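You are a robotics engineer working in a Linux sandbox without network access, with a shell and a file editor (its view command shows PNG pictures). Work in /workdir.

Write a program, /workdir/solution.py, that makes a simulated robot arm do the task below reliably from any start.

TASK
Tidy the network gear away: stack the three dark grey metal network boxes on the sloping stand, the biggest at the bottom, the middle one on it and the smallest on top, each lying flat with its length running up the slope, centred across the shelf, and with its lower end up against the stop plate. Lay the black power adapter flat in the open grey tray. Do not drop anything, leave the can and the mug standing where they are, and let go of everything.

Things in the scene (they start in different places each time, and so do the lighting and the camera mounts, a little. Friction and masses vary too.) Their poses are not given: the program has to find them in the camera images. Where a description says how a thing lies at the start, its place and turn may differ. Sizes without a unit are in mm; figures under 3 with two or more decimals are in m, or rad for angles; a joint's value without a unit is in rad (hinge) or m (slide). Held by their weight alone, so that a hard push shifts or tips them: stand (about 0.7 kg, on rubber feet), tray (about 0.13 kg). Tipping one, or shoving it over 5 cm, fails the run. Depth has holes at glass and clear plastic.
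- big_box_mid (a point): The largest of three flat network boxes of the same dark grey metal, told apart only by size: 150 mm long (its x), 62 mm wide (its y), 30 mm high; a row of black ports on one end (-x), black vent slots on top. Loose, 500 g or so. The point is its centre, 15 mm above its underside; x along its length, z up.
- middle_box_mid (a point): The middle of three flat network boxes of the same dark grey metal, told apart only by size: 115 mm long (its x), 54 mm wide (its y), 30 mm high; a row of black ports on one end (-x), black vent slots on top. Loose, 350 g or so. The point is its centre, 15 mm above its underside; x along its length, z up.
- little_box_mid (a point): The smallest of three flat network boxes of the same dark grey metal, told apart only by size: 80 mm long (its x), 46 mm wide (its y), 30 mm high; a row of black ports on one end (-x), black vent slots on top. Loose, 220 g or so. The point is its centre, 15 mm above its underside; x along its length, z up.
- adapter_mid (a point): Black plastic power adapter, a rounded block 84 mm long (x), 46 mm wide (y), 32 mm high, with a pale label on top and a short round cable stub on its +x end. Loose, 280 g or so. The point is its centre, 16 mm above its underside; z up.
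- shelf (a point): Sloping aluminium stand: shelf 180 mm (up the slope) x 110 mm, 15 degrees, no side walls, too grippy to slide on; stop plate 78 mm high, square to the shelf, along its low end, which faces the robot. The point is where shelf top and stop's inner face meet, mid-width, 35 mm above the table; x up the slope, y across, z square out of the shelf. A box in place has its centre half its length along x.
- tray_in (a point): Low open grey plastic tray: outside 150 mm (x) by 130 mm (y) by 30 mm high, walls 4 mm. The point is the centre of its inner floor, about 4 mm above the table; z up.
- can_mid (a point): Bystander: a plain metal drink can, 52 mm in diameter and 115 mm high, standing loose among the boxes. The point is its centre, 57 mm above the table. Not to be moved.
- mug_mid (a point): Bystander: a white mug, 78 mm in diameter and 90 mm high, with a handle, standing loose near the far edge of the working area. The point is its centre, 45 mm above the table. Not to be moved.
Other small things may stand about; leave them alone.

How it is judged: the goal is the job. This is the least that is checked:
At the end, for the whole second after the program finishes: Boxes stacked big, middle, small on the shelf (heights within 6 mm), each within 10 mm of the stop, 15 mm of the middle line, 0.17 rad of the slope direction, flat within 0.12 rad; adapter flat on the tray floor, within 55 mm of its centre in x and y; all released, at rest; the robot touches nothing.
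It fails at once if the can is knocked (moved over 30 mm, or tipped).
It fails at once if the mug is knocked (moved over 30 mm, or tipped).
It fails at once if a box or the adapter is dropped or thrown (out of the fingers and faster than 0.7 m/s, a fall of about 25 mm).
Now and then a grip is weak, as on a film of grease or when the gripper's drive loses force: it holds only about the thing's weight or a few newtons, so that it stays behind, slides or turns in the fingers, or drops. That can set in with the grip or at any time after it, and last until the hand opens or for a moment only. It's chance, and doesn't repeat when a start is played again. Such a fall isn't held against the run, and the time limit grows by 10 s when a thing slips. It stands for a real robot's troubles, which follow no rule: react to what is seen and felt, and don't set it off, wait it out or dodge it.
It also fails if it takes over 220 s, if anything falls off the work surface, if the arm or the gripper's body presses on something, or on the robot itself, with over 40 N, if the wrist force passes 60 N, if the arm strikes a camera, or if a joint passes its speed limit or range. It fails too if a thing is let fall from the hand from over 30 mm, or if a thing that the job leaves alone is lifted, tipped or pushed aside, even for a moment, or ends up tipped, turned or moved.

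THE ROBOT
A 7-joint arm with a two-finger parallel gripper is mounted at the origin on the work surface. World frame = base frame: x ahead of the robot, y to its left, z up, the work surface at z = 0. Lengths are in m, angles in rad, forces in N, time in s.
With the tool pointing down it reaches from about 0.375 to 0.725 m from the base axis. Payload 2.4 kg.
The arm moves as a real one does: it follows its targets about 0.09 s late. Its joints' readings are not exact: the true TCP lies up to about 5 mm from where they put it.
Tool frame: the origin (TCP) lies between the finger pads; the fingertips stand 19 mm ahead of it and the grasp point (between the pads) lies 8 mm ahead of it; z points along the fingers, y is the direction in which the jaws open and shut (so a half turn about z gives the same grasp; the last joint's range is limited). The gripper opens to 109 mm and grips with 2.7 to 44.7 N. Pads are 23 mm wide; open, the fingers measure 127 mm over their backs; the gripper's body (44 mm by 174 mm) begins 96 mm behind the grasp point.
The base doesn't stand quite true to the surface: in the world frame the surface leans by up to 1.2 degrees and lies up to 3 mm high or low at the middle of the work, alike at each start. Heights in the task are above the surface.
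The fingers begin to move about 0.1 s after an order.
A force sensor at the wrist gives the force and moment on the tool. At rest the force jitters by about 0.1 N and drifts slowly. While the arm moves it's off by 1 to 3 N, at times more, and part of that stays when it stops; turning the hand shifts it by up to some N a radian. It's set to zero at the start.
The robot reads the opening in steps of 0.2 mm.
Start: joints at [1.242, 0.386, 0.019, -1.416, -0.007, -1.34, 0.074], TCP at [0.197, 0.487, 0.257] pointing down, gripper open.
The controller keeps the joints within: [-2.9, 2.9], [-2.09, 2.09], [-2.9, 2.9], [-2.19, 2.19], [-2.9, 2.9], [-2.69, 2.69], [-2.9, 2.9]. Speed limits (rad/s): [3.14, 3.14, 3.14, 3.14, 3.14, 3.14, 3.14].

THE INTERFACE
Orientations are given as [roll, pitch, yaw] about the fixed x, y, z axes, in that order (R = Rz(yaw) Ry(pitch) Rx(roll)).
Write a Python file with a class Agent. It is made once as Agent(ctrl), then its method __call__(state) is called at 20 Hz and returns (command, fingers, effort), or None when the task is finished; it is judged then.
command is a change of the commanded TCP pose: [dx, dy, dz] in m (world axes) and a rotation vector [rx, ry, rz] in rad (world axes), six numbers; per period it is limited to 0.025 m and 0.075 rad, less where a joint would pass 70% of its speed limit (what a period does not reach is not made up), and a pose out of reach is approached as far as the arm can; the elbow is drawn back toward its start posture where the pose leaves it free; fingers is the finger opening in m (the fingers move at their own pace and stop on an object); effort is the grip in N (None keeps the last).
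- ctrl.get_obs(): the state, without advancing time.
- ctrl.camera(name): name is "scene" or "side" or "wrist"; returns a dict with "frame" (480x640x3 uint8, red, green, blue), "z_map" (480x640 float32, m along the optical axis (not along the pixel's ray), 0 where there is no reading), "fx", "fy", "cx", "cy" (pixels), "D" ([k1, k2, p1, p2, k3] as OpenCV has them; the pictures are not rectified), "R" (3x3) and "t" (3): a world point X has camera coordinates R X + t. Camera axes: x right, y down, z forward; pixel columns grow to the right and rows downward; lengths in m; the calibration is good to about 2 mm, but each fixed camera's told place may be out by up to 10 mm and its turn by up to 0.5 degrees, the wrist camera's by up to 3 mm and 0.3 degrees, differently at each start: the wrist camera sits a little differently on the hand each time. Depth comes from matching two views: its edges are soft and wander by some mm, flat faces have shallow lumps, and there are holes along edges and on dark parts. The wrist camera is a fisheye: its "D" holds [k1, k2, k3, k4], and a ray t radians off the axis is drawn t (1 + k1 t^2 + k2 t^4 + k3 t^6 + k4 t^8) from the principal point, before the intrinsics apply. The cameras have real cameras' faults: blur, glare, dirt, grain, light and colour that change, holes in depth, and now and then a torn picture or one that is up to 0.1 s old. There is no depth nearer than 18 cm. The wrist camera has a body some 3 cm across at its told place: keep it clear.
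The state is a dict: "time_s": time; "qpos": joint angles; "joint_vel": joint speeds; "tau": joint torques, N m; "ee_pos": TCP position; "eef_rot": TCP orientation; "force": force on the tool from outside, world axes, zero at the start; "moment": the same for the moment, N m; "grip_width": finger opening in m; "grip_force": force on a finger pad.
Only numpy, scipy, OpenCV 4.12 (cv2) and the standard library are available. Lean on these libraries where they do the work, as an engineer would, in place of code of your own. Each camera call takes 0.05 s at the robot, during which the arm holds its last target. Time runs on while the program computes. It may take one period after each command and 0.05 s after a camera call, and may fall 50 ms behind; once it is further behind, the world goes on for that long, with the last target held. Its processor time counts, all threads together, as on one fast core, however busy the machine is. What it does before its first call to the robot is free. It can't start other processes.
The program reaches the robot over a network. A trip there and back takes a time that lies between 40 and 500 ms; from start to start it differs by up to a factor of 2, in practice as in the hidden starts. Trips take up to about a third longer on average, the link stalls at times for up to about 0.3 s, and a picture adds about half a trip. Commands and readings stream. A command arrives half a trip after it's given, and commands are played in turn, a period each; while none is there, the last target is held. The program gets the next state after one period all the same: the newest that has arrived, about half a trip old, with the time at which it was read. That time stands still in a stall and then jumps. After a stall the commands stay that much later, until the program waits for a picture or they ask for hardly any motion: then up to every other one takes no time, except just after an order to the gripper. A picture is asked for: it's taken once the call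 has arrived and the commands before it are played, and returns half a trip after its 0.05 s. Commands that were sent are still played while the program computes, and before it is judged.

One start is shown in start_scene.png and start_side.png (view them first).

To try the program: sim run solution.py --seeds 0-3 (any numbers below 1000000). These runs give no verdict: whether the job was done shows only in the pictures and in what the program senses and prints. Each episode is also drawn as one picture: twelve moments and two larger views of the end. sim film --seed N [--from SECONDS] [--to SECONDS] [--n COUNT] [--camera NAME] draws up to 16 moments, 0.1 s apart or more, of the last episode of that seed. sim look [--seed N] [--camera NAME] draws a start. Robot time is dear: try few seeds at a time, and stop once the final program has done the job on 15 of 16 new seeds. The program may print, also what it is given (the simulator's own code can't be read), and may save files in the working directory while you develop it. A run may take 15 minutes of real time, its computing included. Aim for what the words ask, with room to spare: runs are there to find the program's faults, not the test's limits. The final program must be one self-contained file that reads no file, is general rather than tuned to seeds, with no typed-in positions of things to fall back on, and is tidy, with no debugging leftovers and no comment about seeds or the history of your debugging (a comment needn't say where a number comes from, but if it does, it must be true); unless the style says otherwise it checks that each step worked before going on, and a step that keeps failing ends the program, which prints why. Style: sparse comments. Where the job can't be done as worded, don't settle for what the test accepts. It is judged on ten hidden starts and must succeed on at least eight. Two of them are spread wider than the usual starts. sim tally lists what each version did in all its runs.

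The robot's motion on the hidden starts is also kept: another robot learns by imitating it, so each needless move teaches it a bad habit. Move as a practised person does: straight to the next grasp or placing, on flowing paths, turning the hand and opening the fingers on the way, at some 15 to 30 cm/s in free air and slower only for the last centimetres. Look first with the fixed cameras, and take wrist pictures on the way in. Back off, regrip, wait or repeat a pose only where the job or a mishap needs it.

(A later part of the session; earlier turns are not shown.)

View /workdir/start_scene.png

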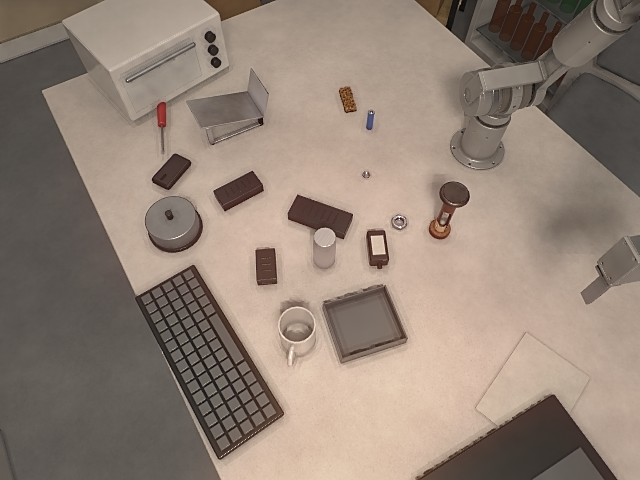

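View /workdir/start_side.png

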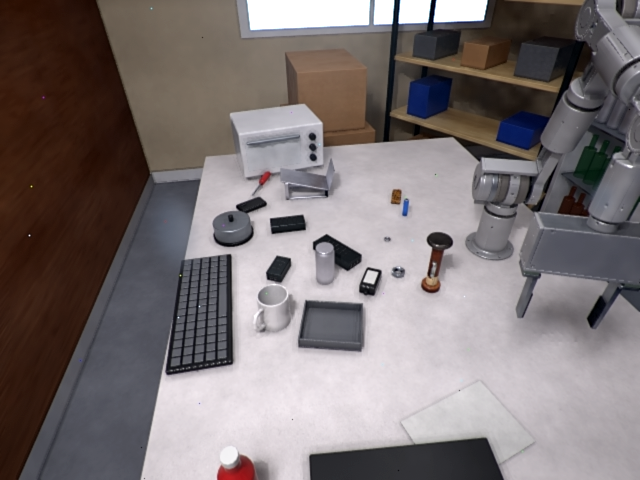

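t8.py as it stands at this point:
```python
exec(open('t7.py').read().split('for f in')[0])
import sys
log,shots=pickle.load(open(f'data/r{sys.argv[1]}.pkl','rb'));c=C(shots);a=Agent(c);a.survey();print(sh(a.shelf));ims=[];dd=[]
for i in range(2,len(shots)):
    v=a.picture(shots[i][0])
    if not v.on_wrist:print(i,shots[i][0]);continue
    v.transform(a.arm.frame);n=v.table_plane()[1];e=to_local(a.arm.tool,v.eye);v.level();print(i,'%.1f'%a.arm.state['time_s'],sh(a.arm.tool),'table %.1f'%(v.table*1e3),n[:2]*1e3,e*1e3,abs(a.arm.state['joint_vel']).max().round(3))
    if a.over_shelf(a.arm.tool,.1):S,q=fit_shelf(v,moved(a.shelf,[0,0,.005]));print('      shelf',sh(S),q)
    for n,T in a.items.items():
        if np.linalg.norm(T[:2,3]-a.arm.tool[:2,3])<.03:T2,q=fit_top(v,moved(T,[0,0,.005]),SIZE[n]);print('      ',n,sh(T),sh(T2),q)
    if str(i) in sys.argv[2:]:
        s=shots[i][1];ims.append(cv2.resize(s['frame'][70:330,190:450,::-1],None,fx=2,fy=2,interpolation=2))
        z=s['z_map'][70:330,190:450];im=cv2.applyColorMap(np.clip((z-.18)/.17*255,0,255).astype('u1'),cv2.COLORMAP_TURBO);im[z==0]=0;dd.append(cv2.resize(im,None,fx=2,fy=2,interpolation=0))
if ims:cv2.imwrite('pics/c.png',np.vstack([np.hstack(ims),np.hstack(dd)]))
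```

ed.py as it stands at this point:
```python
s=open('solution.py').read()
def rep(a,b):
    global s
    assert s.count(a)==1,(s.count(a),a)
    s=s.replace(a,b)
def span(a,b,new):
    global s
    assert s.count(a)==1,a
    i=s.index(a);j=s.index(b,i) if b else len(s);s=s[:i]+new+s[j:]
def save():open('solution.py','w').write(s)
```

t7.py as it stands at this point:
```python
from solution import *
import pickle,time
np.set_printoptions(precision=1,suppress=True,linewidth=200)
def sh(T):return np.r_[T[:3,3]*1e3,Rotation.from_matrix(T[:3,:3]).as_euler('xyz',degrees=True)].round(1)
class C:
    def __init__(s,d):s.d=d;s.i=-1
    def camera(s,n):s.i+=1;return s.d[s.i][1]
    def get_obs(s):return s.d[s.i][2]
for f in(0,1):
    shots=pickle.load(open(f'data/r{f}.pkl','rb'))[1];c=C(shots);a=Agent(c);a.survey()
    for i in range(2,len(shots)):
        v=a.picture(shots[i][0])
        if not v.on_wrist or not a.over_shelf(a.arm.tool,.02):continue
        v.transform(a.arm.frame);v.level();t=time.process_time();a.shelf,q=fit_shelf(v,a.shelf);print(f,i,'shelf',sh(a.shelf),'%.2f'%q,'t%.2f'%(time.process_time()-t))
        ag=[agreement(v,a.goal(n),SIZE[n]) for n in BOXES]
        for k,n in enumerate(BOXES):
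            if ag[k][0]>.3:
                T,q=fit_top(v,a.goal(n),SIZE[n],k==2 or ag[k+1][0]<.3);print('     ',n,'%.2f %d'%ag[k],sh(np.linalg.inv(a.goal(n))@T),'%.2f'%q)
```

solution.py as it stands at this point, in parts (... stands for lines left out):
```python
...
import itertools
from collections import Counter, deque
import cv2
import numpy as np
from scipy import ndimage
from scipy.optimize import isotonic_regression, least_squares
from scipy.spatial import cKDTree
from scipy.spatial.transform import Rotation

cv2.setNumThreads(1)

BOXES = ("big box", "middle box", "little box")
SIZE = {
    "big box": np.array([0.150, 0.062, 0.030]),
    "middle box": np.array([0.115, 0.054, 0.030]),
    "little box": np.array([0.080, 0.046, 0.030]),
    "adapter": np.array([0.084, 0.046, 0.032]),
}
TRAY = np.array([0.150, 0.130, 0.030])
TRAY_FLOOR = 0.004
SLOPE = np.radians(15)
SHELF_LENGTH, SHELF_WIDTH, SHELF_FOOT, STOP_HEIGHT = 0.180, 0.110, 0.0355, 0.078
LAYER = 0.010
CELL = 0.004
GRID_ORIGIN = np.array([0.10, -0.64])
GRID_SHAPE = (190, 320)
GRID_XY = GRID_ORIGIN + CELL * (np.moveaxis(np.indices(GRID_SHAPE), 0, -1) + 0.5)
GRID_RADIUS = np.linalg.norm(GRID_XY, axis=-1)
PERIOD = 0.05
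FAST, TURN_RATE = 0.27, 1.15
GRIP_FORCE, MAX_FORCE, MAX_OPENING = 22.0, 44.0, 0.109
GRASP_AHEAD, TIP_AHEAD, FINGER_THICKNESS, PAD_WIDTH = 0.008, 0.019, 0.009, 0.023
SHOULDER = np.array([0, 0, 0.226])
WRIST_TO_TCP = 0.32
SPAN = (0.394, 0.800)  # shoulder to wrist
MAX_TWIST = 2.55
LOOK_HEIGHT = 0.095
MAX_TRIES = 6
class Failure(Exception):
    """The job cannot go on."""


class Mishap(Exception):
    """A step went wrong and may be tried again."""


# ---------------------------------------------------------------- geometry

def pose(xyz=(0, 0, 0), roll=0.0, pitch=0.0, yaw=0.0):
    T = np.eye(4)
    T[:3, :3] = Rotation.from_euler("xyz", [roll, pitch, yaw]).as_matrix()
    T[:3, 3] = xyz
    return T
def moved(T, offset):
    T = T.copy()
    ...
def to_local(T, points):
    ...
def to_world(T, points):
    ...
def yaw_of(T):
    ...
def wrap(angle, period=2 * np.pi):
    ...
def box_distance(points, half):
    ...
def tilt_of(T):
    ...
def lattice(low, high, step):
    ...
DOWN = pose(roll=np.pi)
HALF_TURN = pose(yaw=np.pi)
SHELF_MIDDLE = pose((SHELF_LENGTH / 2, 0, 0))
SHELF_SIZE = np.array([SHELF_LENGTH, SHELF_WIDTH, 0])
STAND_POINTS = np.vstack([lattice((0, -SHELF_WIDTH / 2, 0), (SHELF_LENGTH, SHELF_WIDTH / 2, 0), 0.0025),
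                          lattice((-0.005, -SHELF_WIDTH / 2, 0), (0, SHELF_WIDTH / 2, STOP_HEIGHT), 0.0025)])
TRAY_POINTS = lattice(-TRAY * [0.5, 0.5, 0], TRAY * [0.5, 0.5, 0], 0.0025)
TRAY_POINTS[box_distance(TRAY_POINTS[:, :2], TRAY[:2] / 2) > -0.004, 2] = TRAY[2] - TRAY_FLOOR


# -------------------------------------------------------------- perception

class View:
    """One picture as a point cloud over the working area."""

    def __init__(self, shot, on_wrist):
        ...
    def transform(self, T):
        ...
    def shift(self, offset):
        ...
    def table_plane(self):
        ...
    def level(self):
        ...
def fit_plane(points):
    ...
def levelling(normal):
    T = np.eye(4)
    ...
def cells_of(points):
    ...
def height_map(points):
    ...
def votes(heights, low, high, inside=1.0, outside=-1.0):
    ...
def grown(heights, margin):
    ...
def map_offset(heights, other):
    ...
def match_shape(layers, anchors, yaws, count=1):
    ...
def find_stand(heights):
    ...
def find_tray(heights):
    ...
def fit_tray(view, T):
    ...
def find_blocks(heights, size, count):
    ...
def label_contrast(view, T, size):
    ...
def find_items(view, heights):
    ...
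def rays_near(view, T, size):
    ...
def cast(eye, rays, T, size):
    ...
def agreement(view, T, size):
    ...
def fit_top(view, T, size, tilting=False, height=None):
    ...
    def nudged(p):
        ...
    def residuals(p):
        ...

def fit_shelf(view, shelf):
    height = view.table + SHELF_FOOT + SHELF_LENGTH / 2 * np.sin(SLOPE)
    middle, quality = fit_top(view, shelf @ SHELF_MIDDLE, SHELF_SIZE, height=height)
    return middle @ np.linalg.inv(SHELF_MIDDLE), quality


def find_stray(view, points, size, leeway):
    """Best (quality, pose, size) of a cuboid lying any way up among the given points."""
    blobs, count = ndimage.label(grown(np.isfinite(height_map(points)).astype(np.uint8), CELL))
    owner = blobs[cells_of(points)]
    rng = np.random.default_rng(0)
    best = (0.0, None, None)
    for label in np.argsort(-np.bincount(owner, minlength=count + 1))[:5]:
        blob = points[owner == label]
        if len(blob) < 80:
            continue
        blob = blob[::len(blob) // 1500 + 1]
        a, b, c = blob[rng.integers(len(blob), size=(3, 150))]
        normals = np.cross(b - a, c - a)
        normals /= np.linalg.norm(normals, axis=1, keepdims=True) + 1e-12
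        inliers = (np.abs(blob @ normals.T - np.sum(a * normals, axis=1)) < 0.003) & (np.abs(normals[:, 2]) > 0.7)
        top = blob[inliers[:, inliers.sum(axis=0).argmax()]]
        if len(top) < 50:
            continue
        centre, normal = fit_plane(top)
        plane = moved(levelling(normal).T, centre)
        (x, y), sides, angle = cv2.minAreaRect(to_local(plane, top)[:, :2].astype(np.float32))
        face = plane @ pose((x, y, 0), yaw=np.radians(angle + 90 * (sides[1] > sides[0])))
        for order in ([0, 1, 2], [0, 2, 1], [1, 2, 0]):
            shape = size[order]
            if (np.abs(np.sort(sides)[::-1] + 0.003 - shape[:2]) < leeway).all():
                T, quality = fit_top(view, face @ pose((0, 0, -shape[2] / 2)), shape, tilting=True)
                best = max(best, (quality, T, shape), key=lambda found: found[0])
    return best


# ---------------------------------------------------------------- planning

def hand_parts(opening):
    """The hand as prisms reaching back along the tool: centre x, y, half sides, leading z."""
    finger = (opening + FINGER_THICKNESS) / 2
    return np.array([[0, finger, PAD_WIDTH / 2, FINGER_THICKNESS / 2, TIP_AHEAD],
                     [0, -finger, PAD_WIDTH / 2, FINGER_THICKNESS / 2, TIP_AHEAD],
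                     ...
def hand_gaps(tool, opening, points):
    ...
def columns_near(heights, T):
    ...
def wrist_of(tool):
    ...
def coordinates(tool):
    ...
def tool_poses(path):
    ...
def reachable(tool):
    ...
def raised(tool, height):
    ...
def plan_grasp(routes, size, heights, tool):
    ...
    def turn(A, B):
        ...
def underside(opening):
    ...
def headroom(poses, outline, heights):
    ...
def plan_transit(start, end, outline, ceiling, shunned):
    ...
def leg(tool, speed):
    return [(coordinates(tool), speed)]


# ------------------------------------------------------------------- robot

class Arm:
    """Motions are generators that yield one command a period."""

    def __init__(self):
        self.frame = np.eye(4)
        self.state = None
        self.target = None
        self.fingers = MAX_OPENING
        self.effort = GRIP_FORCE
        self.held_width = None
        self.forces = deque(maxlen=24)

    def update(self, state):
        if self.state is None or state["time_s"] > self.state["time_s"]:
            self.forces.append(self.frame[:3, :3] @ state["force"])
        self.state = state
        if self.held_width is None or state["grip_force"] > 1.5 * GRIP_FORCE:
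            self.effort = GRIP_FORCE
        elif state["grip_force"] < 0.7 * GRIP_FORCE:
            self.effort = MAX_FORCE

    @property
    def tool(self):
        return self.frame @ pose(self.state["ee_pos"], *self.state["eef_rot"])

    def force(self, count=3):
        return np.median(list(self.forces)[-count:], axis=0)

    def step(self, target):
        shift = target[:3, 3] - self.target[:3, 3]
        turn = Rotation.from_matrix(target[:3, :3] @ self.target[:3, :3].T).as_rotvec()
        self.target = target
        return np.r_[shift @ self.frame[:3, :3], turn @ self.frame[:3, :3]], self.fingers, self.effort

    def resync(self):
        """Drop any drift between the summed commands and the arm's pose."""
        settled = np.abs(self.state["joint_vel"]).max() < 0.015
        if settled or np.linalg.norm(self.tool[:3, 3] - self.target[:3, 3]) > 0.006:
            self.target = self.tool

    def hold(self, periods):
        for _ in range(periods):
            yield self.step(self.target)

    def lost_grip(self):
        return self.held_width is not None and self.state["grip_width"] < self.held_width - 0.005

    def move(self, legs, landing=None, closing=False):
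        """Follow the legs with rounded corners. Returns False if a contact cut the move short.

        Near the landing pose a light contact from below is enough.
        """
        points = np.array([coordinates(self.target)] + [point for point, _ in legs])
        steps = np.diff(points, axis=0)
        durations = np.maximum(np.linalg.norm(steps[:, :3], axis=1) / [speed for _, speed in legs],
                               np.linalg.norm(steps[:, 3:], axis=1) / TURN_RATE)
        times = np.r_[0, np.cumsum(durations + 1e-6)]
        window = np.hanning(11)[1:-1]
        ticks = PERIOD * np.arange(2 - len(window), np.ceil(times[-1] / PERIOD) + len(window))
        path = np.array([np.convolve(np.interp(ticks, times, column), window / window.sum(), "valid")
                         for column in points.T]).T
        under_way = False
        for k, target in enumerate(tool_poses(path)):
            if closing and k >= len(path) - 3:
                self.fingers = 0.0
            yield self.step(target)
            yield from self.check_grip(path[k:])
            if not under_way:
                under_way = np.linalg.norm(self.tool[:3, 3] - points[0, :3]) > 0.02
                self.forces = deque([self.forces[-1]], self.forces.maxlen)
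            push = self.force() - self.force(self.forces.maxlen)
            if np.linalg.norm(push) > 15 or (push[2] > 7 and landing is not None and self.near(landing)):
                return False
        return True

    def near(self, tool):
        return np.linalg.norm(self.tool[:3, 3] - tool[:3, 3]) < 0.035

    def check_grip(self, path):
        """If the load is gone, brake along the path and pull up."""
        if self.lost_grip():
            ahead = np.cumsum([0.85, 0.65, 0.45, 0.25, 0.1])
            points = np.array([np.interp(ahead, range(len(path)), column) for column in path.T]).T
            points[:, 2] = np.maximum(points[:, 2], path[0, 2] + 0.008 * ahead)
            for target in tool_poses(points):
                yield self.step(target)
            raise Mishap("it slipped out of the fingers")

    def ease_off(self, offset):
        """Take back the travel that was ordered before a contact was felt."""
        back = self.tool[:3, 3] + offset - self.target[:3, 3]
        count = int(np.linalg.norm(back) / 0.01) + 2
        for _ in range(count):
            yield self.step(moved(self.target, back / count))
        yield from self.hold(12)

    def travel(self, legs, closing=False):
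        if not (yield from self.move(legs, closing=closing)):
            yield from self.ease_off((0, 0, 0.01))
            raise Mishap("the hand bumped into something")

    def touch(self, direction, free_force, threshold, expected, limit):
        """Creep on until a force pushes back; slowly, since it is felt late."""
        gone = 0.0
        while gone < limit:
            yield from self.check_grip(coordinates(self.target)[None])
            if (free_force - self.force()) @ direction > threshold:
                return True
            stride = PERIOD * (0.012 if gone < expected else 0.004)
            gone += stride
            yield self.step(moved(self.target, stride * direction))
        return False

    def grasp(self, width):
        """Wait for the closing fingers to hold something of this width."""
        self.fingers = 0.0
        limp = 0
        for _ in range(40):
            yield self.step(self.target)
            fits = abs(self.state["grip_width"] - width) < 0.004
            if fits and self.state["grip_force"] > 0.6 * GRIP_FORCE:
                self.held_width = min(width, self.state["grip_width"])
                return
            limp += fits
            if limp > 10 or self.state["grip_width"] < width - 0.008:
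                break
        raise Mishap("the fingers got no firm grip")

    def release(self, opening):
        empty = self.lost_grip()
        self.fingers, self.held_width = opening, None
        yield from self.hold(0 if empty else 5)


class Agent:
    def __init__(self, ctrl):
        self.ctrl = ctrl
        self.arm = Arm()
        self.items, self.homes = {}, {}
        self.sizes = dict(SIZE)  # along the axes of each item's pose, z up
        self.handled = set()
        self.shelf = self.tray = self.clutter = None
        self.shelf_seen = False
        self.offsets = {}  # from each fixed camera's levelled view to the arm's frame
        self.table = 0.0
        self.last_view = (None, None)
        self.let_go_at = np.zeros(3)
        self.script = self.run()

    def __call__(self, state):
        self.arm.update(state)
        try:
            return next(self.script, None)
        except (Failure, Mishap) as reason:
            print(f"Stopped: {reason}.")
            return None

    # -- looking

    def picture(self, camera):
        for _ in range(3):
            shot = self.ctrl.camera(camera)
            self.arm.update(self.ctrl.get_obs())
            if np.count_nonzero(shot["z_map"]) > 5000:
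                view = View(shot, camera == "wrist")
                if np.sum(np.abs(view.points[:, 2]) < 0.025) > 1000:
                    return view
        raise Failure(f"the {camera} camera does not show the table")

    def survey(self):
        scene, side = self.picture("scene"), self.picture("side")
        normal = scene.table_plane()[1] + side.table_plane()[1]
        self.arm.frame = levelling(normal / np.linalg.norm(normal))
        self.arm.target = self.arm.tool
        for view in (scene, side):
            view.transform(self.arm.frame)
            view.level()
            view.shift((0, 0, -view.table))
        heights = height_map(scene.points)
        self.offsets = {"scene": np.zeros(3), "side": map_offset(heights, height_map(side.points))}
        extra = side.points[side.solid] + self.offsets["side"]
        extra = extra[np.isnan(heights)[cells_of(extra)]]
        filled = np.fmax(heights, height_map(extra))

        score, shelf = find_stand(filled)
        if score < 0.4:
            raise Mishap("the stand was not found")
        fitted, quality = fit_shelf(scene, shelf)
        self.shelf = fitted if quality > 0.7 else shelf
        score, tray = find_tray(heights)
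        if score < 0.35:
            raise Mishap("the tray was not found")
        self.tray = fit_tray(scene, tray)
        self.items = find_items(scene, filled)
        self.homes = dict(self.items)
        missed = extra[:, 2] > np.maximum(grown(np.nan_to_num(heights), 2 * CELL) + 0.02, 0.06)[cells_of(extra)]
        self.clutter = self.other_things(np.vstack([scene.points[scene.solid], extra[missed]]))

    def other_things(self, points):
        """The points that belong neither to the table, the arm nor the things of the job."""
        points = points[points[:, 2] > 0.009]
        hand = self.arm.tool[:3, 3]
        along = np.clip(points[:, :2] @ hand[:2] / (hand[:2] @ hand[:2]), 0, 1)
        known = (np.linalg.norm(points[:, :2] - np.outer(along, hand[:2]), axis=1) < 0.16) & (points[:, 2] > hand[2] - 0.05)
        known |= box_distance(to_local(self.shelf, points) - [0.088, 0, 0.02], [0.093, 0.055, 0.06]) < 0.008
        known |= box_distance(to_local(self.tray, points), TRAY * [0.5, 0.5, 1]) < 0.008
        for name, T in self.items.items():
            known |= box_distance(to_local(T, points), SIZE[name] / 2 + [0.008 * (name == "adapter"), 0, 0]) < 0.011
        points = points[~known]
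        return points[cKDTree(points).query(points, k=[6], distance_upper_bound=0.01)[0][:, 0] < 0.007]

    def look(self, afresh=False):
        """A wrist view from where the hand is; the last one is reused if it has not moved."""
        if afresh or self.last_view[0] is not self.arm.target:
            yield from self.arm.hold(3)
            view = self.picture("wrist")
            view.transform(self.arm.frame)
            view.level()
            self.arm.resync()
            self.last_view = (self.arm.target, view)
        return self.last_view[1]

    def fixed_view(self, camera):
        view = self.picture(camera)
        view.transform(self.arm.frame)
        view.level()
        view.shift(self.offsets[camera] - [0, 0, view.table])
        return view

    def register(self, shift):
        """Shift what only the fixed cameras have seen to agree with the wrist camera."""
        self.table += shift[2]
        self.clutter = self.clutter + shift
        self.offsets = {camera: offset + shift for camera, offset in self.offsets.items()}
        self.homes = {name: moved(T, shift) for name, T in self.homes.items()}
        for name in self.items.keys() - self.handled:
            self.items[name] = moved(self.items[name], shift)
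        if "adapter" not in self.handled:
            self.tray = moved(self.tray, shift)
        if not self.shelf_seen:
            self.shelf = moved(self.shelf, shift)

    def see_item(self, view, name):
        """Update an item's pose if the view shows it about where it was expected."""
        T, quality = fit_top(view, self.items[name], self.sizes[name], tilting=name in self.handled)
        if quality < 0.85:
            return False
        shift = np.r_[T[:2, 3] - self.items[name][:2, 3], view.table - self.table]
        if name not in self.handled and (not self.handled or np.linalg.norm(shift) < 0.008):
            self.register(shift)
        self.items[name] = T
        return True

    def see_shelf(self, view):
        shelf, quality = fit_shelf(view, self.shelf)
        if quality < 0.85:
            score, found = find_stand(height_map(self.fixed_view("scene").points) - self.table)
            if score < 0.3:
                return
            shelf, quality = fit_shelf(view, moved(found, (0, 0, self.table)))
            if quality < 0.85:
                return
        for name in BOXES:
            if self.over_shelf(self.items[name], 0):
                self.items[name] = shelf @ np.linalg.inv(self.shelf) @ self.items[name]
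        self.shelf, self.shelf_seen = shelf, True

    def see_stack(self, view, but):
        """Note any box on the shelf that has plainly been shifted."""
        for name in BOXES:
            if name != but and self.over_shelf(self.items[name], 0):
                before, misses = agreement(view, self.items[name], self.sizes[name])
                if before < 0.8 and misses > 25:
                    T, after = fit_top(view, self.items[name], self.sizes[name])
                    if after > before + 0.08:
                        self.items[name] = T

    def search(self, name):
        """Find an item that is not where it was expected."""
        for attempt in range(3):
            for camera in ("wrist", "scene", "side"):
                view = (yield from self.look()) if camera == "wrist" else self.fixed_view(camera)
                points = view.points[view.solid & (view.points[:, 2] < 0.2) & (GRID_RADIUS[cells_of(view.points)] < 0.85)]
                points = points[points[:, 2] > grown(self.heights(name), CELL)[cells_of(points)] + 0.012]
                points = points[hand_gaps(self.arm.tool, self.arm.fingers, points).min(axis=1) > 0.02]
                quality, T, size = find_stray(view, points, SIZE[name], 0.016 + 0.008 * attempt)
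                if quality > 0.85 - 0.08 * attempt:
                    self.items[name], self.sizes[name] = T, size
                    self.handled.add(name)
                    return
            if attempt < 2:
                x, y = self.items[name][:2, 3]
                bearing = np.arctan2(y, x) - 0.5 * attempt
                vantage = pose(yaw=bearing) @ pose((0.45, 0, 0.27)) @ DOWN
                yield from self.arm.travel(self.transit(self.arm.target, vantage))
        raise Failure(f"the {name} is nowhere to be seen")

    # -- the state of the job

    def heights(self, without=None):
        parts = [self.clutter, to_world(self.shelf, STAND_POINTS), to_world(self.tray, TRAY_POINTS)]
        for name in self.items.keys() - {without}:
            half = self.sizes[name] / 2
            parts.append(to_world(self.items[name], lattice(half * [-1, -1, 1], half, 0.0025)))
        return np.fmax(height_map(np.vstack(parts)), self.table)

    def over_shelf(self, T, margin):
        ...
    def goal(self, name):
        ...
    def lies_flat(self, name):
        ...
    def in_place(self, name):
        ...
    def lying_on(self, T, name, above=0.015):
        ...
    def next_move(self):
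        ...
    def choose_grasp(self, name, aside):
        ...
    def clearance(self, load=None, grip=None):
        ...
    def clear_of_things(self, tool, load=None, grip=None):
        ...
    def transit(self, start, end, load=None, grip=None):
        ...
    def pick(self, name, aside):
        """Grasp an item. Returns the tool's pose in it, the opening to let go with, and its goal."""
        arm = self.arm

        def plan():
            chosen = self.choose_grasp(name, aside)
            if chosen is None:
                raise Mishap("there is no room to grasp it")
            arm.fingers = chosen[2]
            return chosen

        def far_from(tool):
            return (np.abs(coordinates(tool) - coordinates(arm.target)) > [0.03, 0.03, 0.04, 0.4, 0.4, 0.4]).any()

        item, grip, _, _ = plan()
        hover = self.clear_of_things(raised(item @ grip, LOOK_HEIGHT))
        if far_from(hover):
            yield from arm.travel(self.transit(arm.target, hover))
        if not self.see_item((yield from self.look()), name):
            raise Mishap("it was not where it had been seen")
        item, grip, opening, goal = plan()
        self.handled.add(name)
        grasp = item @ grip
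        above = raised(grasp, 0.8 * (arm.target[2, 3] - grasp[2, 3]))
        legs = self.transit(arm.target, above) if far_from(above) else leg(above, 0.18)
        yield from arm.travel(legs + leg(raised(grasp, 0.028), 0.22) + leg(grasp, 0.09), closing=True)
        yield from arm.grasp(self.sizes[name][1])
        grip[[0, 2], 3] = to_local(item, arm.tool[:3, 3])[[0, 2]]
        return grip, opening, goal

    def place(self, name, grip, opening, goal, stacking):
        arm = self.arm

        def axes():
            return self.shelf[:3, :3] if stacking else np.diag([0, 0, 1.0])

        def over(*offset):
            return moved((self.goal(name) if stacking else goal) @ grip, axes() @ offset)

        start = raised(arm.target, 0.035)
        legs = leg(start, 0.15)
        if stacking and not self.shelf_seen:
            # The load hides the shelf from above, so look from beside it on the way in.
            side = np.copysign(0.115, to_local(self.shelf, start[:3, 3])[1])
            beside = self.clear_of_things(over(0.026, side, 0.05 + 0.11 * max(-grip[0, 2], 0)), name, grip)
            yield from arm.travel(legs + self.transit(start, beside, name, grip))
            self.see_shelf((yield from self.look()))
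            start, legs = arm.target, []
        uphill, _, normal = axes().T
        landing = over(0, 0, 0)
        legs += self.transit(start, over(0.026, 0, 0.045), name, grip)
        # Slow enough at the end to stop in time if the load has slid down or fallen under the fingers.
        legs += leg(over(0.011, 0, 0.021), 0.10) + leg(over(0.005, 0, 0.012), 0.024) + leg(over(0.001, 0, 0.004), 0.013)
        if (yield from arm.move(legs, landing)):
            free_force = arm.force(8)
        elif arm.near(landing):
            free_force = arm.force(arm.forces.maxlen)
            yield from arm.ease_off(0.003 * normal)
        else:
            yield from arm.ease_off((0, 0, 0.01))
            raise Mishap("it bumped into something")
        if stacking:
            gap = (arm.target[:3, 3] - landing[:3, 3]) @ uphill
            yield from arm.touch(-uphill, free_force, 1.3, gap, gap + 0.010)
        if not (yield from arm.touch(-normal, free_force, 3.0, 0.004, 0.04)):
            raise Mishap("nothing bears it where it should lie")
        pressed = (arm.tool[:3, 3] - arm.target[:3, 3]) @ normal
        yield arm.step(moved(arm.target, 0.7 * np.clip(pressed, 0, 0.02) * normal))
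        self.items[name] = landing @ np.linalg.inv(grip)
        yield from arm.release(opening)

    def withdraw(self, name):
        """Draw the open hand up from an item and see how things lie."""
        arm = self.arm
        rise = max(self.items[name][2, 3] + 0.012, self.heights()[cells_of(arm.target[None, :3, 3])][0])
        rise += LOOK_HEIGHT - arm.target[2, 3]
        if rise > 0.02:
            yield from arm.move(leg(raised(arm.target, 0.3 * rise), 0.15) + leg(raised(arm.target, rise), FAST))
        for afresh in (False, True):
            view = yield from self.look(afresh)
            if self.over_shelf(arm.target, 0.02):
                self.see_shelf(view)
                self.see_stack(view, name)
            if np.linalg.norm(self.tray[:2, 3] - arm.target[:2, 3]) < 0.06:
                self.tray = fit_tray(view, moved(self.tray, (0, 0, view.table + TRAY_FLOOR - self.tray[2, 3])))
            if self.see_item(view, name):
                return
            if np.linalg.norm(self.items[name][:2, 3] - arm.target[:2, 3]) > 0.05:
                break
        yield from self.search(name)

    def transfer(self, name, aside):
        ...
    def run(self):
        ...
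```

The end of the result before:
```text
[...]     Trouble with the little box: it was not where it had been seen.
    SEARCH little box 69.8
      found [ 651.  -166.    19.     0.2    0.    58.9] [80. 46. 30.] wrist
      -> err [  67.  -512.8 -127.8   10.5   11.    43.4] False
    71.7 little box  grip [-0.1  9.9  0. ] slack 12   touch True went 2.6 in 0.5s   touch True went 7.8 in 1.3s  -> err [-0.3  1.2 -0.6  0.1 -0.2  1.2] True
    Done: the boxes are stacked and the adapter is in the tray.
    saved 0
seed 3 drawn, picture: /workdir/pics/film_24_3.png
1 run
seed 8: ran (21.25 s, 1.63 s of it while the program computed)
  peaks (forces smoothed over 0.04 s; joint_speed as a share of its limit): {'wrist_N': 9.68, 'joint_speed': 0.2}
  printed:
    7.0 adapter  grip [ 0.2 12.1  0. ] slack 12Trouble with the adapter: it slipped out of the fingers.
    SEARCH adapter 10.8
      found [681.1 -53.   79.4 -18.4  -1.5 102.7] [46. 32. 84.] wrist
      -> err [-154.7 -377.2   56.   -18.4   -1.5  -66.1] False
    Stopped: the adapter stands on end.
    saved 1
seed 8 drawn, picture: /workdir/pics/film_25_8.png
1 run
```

```bash
cd /workdir; sim film --seed 3 --from 62.5 --to 67 --n 8 --camera side; python3 t8.py 1 3 >/dev/null; cp pics/c.png pics/d.png; python3 t8.py 0 14 15 16| grep -v "^  "; python3 -c "
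import cv2,numpy as np;cv2.imwrite('pics/c.png',np.hstack([cv2.imread('pics/c.png'),cv2.imread('pics/d.png')]))"
```

View /workdir/pics/film_25_8.png

View /workdir/pics/c.png

```text
picture: /workdir/pics/part_2_3.png
[402.2 295.2  35.1   0.  -15.   16.2]
2 4.3 [439.4 169.8 153.2 179.8   9.8  15.7] table 6.0 [10.7 -1.8] [  69.   -18.8 -158.6] 0.004
3 10.5 [ 469.3 -322.6  128.9  180.    10.     3.3] table 3.0 [12.4 -7.7] [  69.5  -19.9 -158. ] 0.001
4 13.2 [ 505.8 -117.9  128.3 -179.8    0.1   96.3] table 5.1 [11.3 -2.8] [  72.2  -18.6 -158.2] 0.024
5 17.8 [ 503.   207.5  140.3 -180.   -14.9   16.1] table 6.3 [11.6 -0.7] [  68.7  -21.6 -158.9] 0.024
6 20.5 [ 465.6  315.5  155.2 -180.   -15.    15.7] table 7.0 [10.3  0.1] [  69.2  -20.3 -158.3] 0.003
7 28.7 [457.6 312.1 184.1 180.  -14.9  16.2] table 7.0 [10.4  0.1] [  69.   -20.6 -157.9] 0.006
8 30.6 [ 562.3  201.   127.3 -180.    -0.    43.3] table 5.5 [11.7 -0.5] [  69.8  -20.2 -159.2] 0.008
9 35.5 [437.7 305.2 180.  180.  -15.   15.9] table 7.2 [10.5 -0.2] [  69.4  -19.8 -158.3] 0.001
10 37.3 [ 497.   195.7  128.7 -179.8   -0.    28.8] table 5.9 [11.7 -1.1] [  69.2  -18.3 -159.4] 0.008
11 45.7 [431.4 304.1 208.9 180.  -14.9  16.3] table 7.1 [10.1 -0.2] [  69.3  -19.9 -157.7] 0.002
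12 48.9 [ 663.  -174.2  128.3 -179.9   -0.1   58.6] table 3.3 [12.2 -3.6] [  68.5  -19.1 -159. ] 0.011
13 55.2 [412.2 299.7 203.8 179.9 -15.   15.9] table 7.2 [10.2 -0.3] [  69.5  -19.8 -158.2] 0.001
14 58.0 [ 402.5   14.1  143.9 -178.3   -0.6  -88.2] table 5.9 [ 7.3 -1.8] [  70.2  -19.8 -159. ] 0.007
15 67.3 [ 586.3 -127.   117.3  135.1    0.    58.6] table 5.1 [10.1 -0.3] [  71.3  -20.5 -159. ] 0.024
16 69.1 [ 622.9 -148.9  123.8  164.9   -0.    58.8] table 4.2 [12.  -2.3] [  69.3  -20.  -159.1] 0.004
17 69.8 [ 624.2 -149.4  125.8  164.7   -0.1   58.8] table 4.1 [11.9 -2.7] [  69.4  -20.4 -157.7] 0.007
18 79.6 [ 406.4  296.7  233.3 -179.9  -14.9   16.5] table 7.2 [ 9.8 -0.4] [  69.3  -19.9 -157.8] 0.003
```

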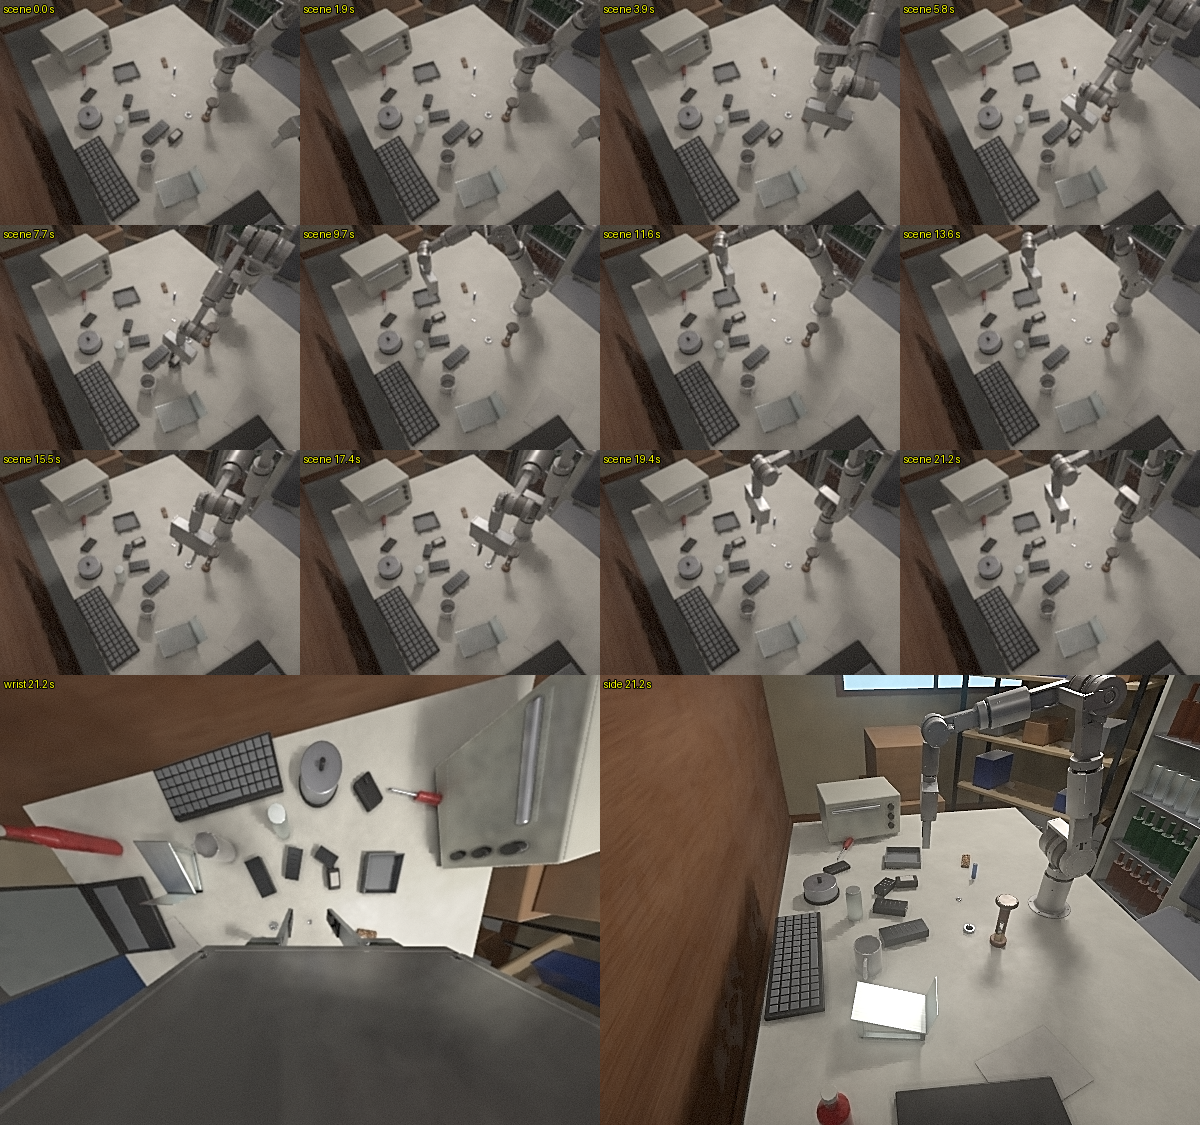

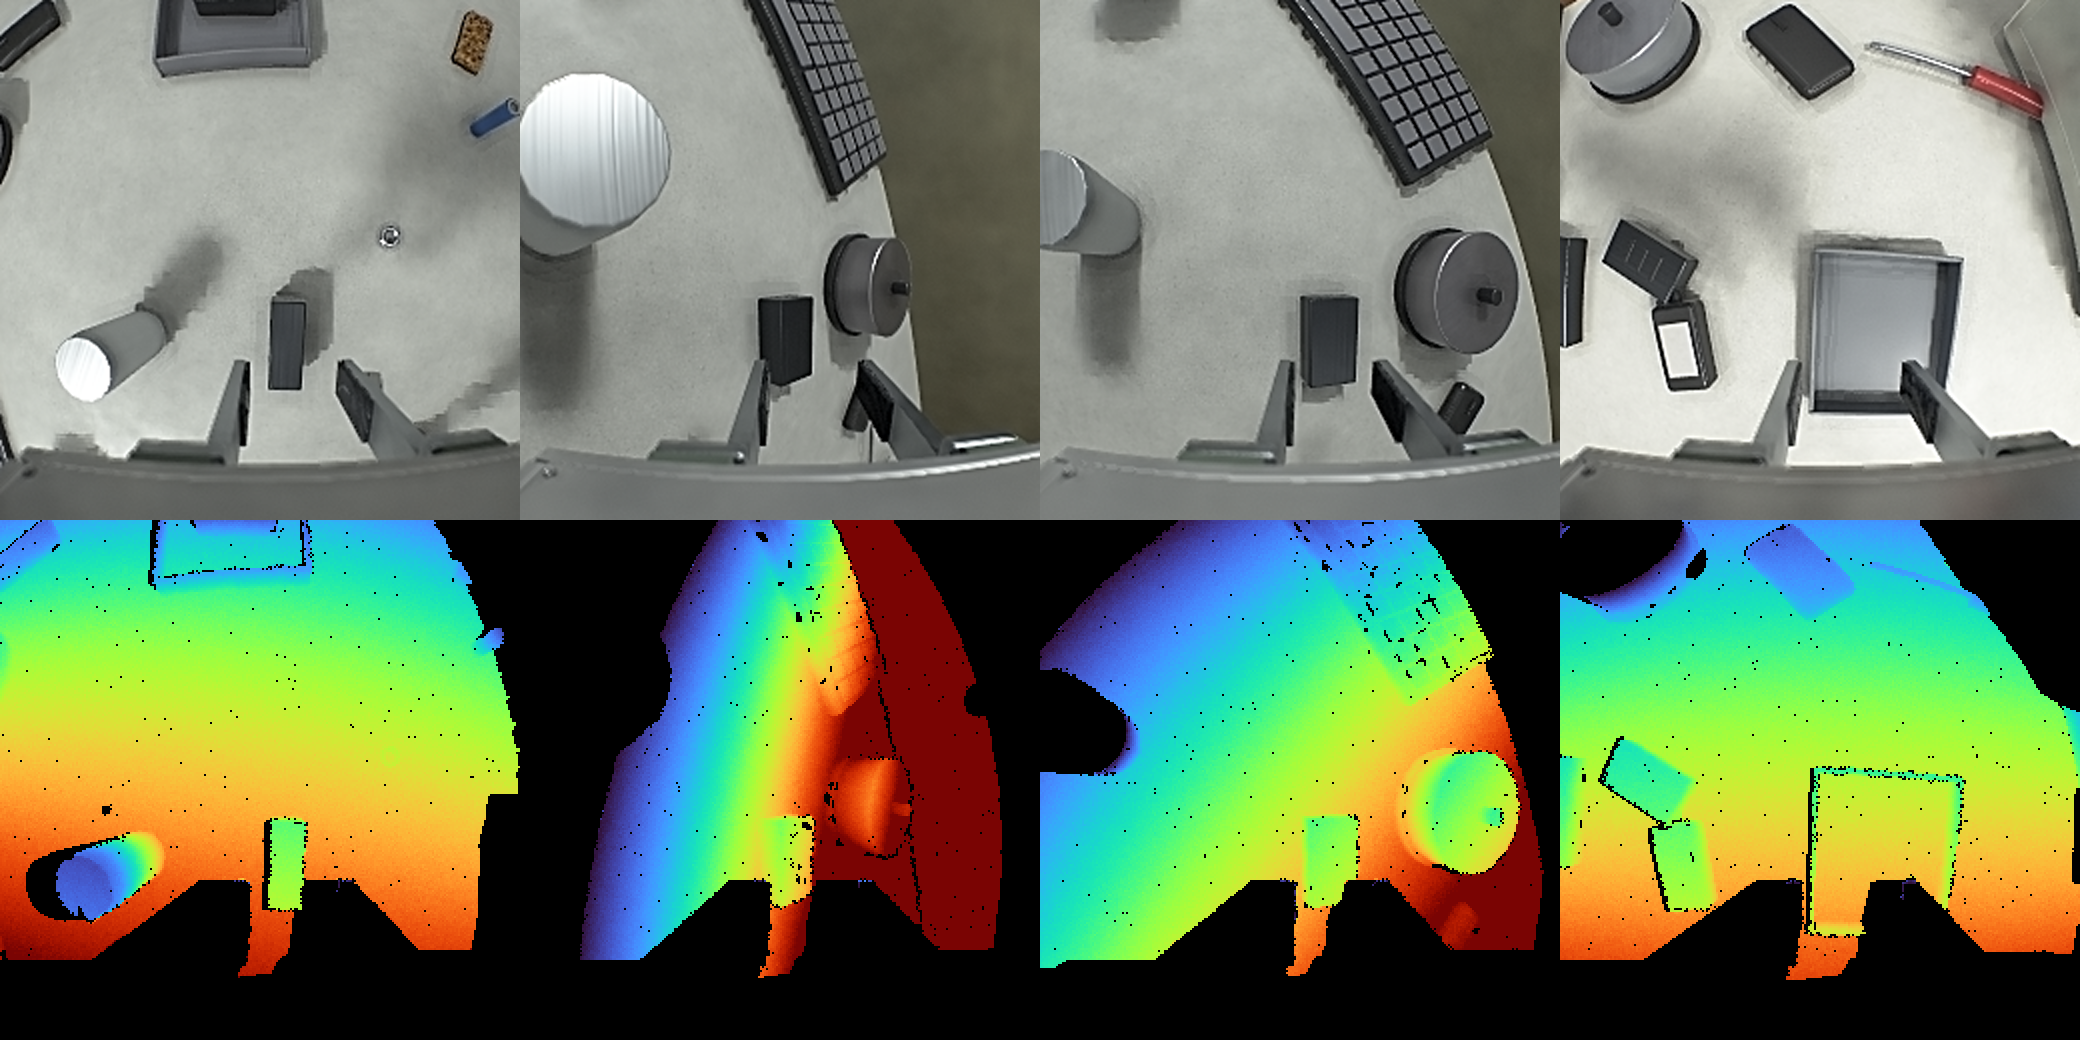

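```bash
cd /workdir; python3 - <<'E'
from ed import *
span('def find_stray','# ------------------------------------------------------------'+'---- planning','''def flat_patches(points):
    """Yield the points of the larger upward-facing planes."""
    blobs, count = ndimage.label(grown(np.isfinite(height_map(points)).astype(np.uint8), CELL))
    owner = blobs[cells_of(points)]
    rng = np.random.default_rng(0)
    for label in np.argsort(-np.bincount(owner, minlength=count + 1))[:4]:
        blob = points[owner == label]
        for _ in range(2):
            if len(blob) < 80:
                break
            a, b, c = blob[rng.integers(len(blob), size=(3, 150))]
            normals = np.cross(b - a, c - a)
            normals /= np.linalg.norm(normals, axis=1, keepdims=True) + 1e-12
            inliers = (np.abs(blob @ normals.T - np.sum(a * normals, axis=1)) < 0.003) & (np.abs(normals[:, 2]) > 0.7)
            top = inliers[:, inliers.sum(axis=0).argmax()]
            if top.sum() > 60:
                yield blob[top]
            blob = blob[~top]


def find_stray(view, points, name):
    """Best (quality, pose, size) of an item lying any way up among the given points."""
    best = (0.0, None, None)
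    for patch in flat_patches(points):
        centre, normal = fit_plane(patch)
        flatten = pose(centre * [1, 1, 0]) @ levelling(normal) @ pose(-centre)
        on_patch = cv2.morphologyEx(np.isfinite(height_map(to_world(flatten, patch))).astype(np.float32),
                                    cv2.MORPH_CLOSE, np.ones((3, 3)))
        for order in ([0, 1, 2], [0, 2, 1], [1, 2, 0]):
            size = SIZE[name][order]
            half = size[:2] / 2
            layers = [(on_patch, lambda p: box_distance(p, half) < 0),
                      (-0.7 * on_patch, lambda p: np.abs(box_distance(p, half) - 0.009) < 0.005)]
            score, x, y, yaw = match_shape(layers, on_patch > 0, np.radians(np.arange(0, 180, 7.5)))[0]
            cover = score / (size[0] * size[1])
            if cover < 0.5:
                continue
            T, quality = fit_top(view, np.linalg.inv(flatten) @ pose((x, y, -size[2] / 2), yaw=yaw), size, tilting=True)
            quality -= 0.5 * max(0.85 - cover, 0)
            if order[1] == 1 and (label_contrast(view, T, size) > 1.9) != (name == "adapter"):
                quality -= 0.15
            if T[2, 3] - np.abs(T[2, :3]) @ size / 2 > view.table - 0.007:
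                best = max(best, (quality - 0.1 * order[0], T, size), key=lambda found: found[0])
    return best


''')
span('    def see_stack','    # -- the state','''    def see_others(self, view, but):
        """Note any other item nearby that has plainly been shifted."""
        for name, T in list(self.items.items()):
            if name == but or np.linalg.norm(T[:2, 3] - self.arm.target[:2, 3]) > 0.18:
                continue
            before, misses = agreement(view, T, self.sizes[name])
            if before > 0.8 or misses < 25:
                continue
            covered = bool(self.lying_on(T, name))
            T, after = fit_top(view, T, self.sizes[name], tilting=not covered)
            if after > max(before + 0.08, 0.85):
                self.items[name] = T
                self.handled.add(name)
            elif not covered:
                self.see_stray(view, name, 0.8)

    def see_stray(self, view, name, least_quality):
        """Look for an item among the readings that nothing else explains."""
        points = view.points[view.solid & (view.points[:, 2] < 0.2) & (GRID_RADIUS[cells_of(view.points)] < 0.85)]
        points = points[points[:, 2] > grown(self.heights(name), CELL)[cells_of(points)] + 0.012]
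        points = points[hand_gaps(self.arm.tool, self.arm.fingers, points).min(axis=1) > 0.02]
        quality, T, size = find_stray(view, points, name)
        if quality > least_quality:
            self.items[name], self.sizes[name] = T, size
            self.handled.add(name)
        return quality > least_quality

    def search(self, name):
        """Find an item that is not where it was expected."""
        for attempt in range(3):
            if attempt:
                x, y = self.items[name][:2, 3]
                vantage = pose(yaw=np.arctan2(y, x) - 0.5 * (attempt - 1)) @ pose((0.45, 0, 0.27)) @ DOWN
                yield from self.arm.travel(self.transit(self.arm.target, vantage))
            for camera in ("wrist", "scene", "side"):
                view = (yield from self.look()) if camera == "wrist" else self.fixed_view(camera)
                if self.see_stray(view, name, 0.82 - 0.08 * attempt):
                    return
        raise Failure(f"the {name} is nowhere to be seen")

''')
rep('''        points = points[points[:, 2] > grown(self.heights(name), CELL)[cells_of(points)] + 0.012]
''','''        checks = {other: agreement(view, T, self.sizes[other]) for other, T in self.items.items()}
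        gone = [other for other, (share, misses) in checks.items() if share < 0.5 and misses > 60]
        points = points[points[:, 2] > grown(self.heights(name, *gone), CELL)[cells_of(points)] + 0.012]
''')
rep('def heights(self, without=None):','def heights(self, *without):')
rep('self.items.keys() - {without}:','self.items.keys() - set(without):')
rep('''                self.see_stack(view, name)
''','')
rep('''            if self.see_item(view, name):
                return
''','''            if self.see_item(view, name):
                self.see_others(view, name)
                return
''')
rep('''        if not self.see_item((yield from self.look()), name):
            raise Mishap("it was not where it had been seen")
''','''        view = yield from self.look()
        if not self.see_item(view, name):
            raise Mishap("it was not where it had been seen")
        self.see_others(view, name)
''')
rep('self.items[name] = landing @ np.linalg.inv(grip)','self.items[name] = landing @ np.linalg.inv(grip) if self.lies_flat(name) else self.homes[name]\n        self.sizes[name] = SIZE[name]')
save()
E
cat > t10.py <<'E'
exec(open('t7.py').read().split('for f in')[0])
for f,n,idx in((1,'adapter',range(3,12)),(1,'little box',range(3,12)),(0,'little box',(13,14,15,16)),(0,'adapter',(3,)),(0,'big box',(6,))):
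  log,shots=pickle.load(open(f'data/r{f}.pkl','rb'));c=C(shots);a=Agent(c);a.survey()
  def W():v=a.picture('wrist');v.transform(a.arm.frame);v.level();return v
  a.see_item(W(),'adapter')
  if f==0 and n=='little box':
    for k in('big box','middle box','adapter'):a.items[k]=a.goal(k)
  it=dict(a.items)
  for i in idx:
    if i>=len(shots):break
    a.items=dict(it);a.sizes=dict(SIZE);c.i=i-1;v=W() if shots[i][0]=='wrist' else a.fixed_view(shots[i][0]);t=time.process_time()
    print(f,n,i,shots[i][0],next((q for q in(.82,.74,.66) if a.see_stray(v,n,q)),None),sh(a.items[n]),a.sizes[n]*1e3,'%.2f'%(time.process_time()-t))
E
OMP_NUM_THREADS=1 python3 t10.py
```

```text
1 adapter 3 wrist 0.74 [ 482.  -209.5   19.     1.     0.7   -9. ] [84. 46. 32.] 0.35
1 adapter 4 scene 0.74 [ 477.7 -208.7   19.6    3.4    2.1   -0.1] [84. 46. 32.] 0.37
1 adapter 5 side None [463.3 143.5  21.9   0.    0.   12.1] [84. 46. 32.] 0.81
1 adapter 6 wrist 0.74 [ 479.  -211.7   21.8   -2.9    0.6   -8.8] [84. 46. 32.] 0.49
1 adapter 7 scene 0.66 [ 480.6 -208.5   21.5    3.9    3.1   -2.8] [84. 46. 32.] 0.55
1 adapter 8 side None [463.3 143.5  21.9   0.    0.   12.1] [84. 46. 32.] 0.89
1 adapter 9 wrist 0.74 [ 477.5 -209.9   20.5    0.8    1.    -5.7] [84. 46. 32.] 0.47
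1 little box 3 wrist 0.74 [ 555.4 -192.7   18.1   -0.    -0.7   45.6] [80. 46. 30.] 0.38
1 little box 4 scene None [ 561.1 -190.3   20.7    0.     0.    48.2] [80. 46. 30.] 0.58
1 little box 5 side None [ 561.1 -190.3   20.7    0.     0.    48.2] [80. 46. 30.] 0.95
1 little box 6 wrist None [ 561.1 -190.3   20.7    0.     0.    48.2] [80. 46. 30.] 0.84
1 little box 7 scene 0.74 [ 559.2 -191.5   21.9    1.5    0.9   44.8] [80. 46. 30.] 0.41
1 little box 8 side 0.66 [ 559.7 -195.6   20.1   -3.2   -0.9   43.7] [80. 46. 30.] 0.96
1 little box 9 wrist 0.66 [ 476.3 -210.1   21.6    0.6   -0.8  175.7] [80. 46. 30.] 0.88
0 little box 13 wrist None [ 663.7 -172.3   21.2    0.     0.    58.7] [80. 46. 30.] 0.46
0 little box 14 wrist 0.82 [403.8  15.2  28.9   0.1  -0.1  89.7] [80. 30. 46.] 0.33
0 little box 15 wrist 0.82 [ 650.6 -166.    20.1   -1.6   -0.2   57.9] [80. 46. 30.] 0.16
0 little box 16 wrist 0.82 [ 650.8 -165.8   19.     0.2   -0.2   58.9] [80. 46. 30.] 0.16
0 adapter 3 wrist 0.82 [ 462.3 -342.7   22.7   -0.1    0.1   -5.8] [84. 46. 32.] 0.17
0 big box 6 wrist 0.82 [473.3 288.6  76.   -0.2 -15.1  16. ] [150.  62.  30.] 0.27
```

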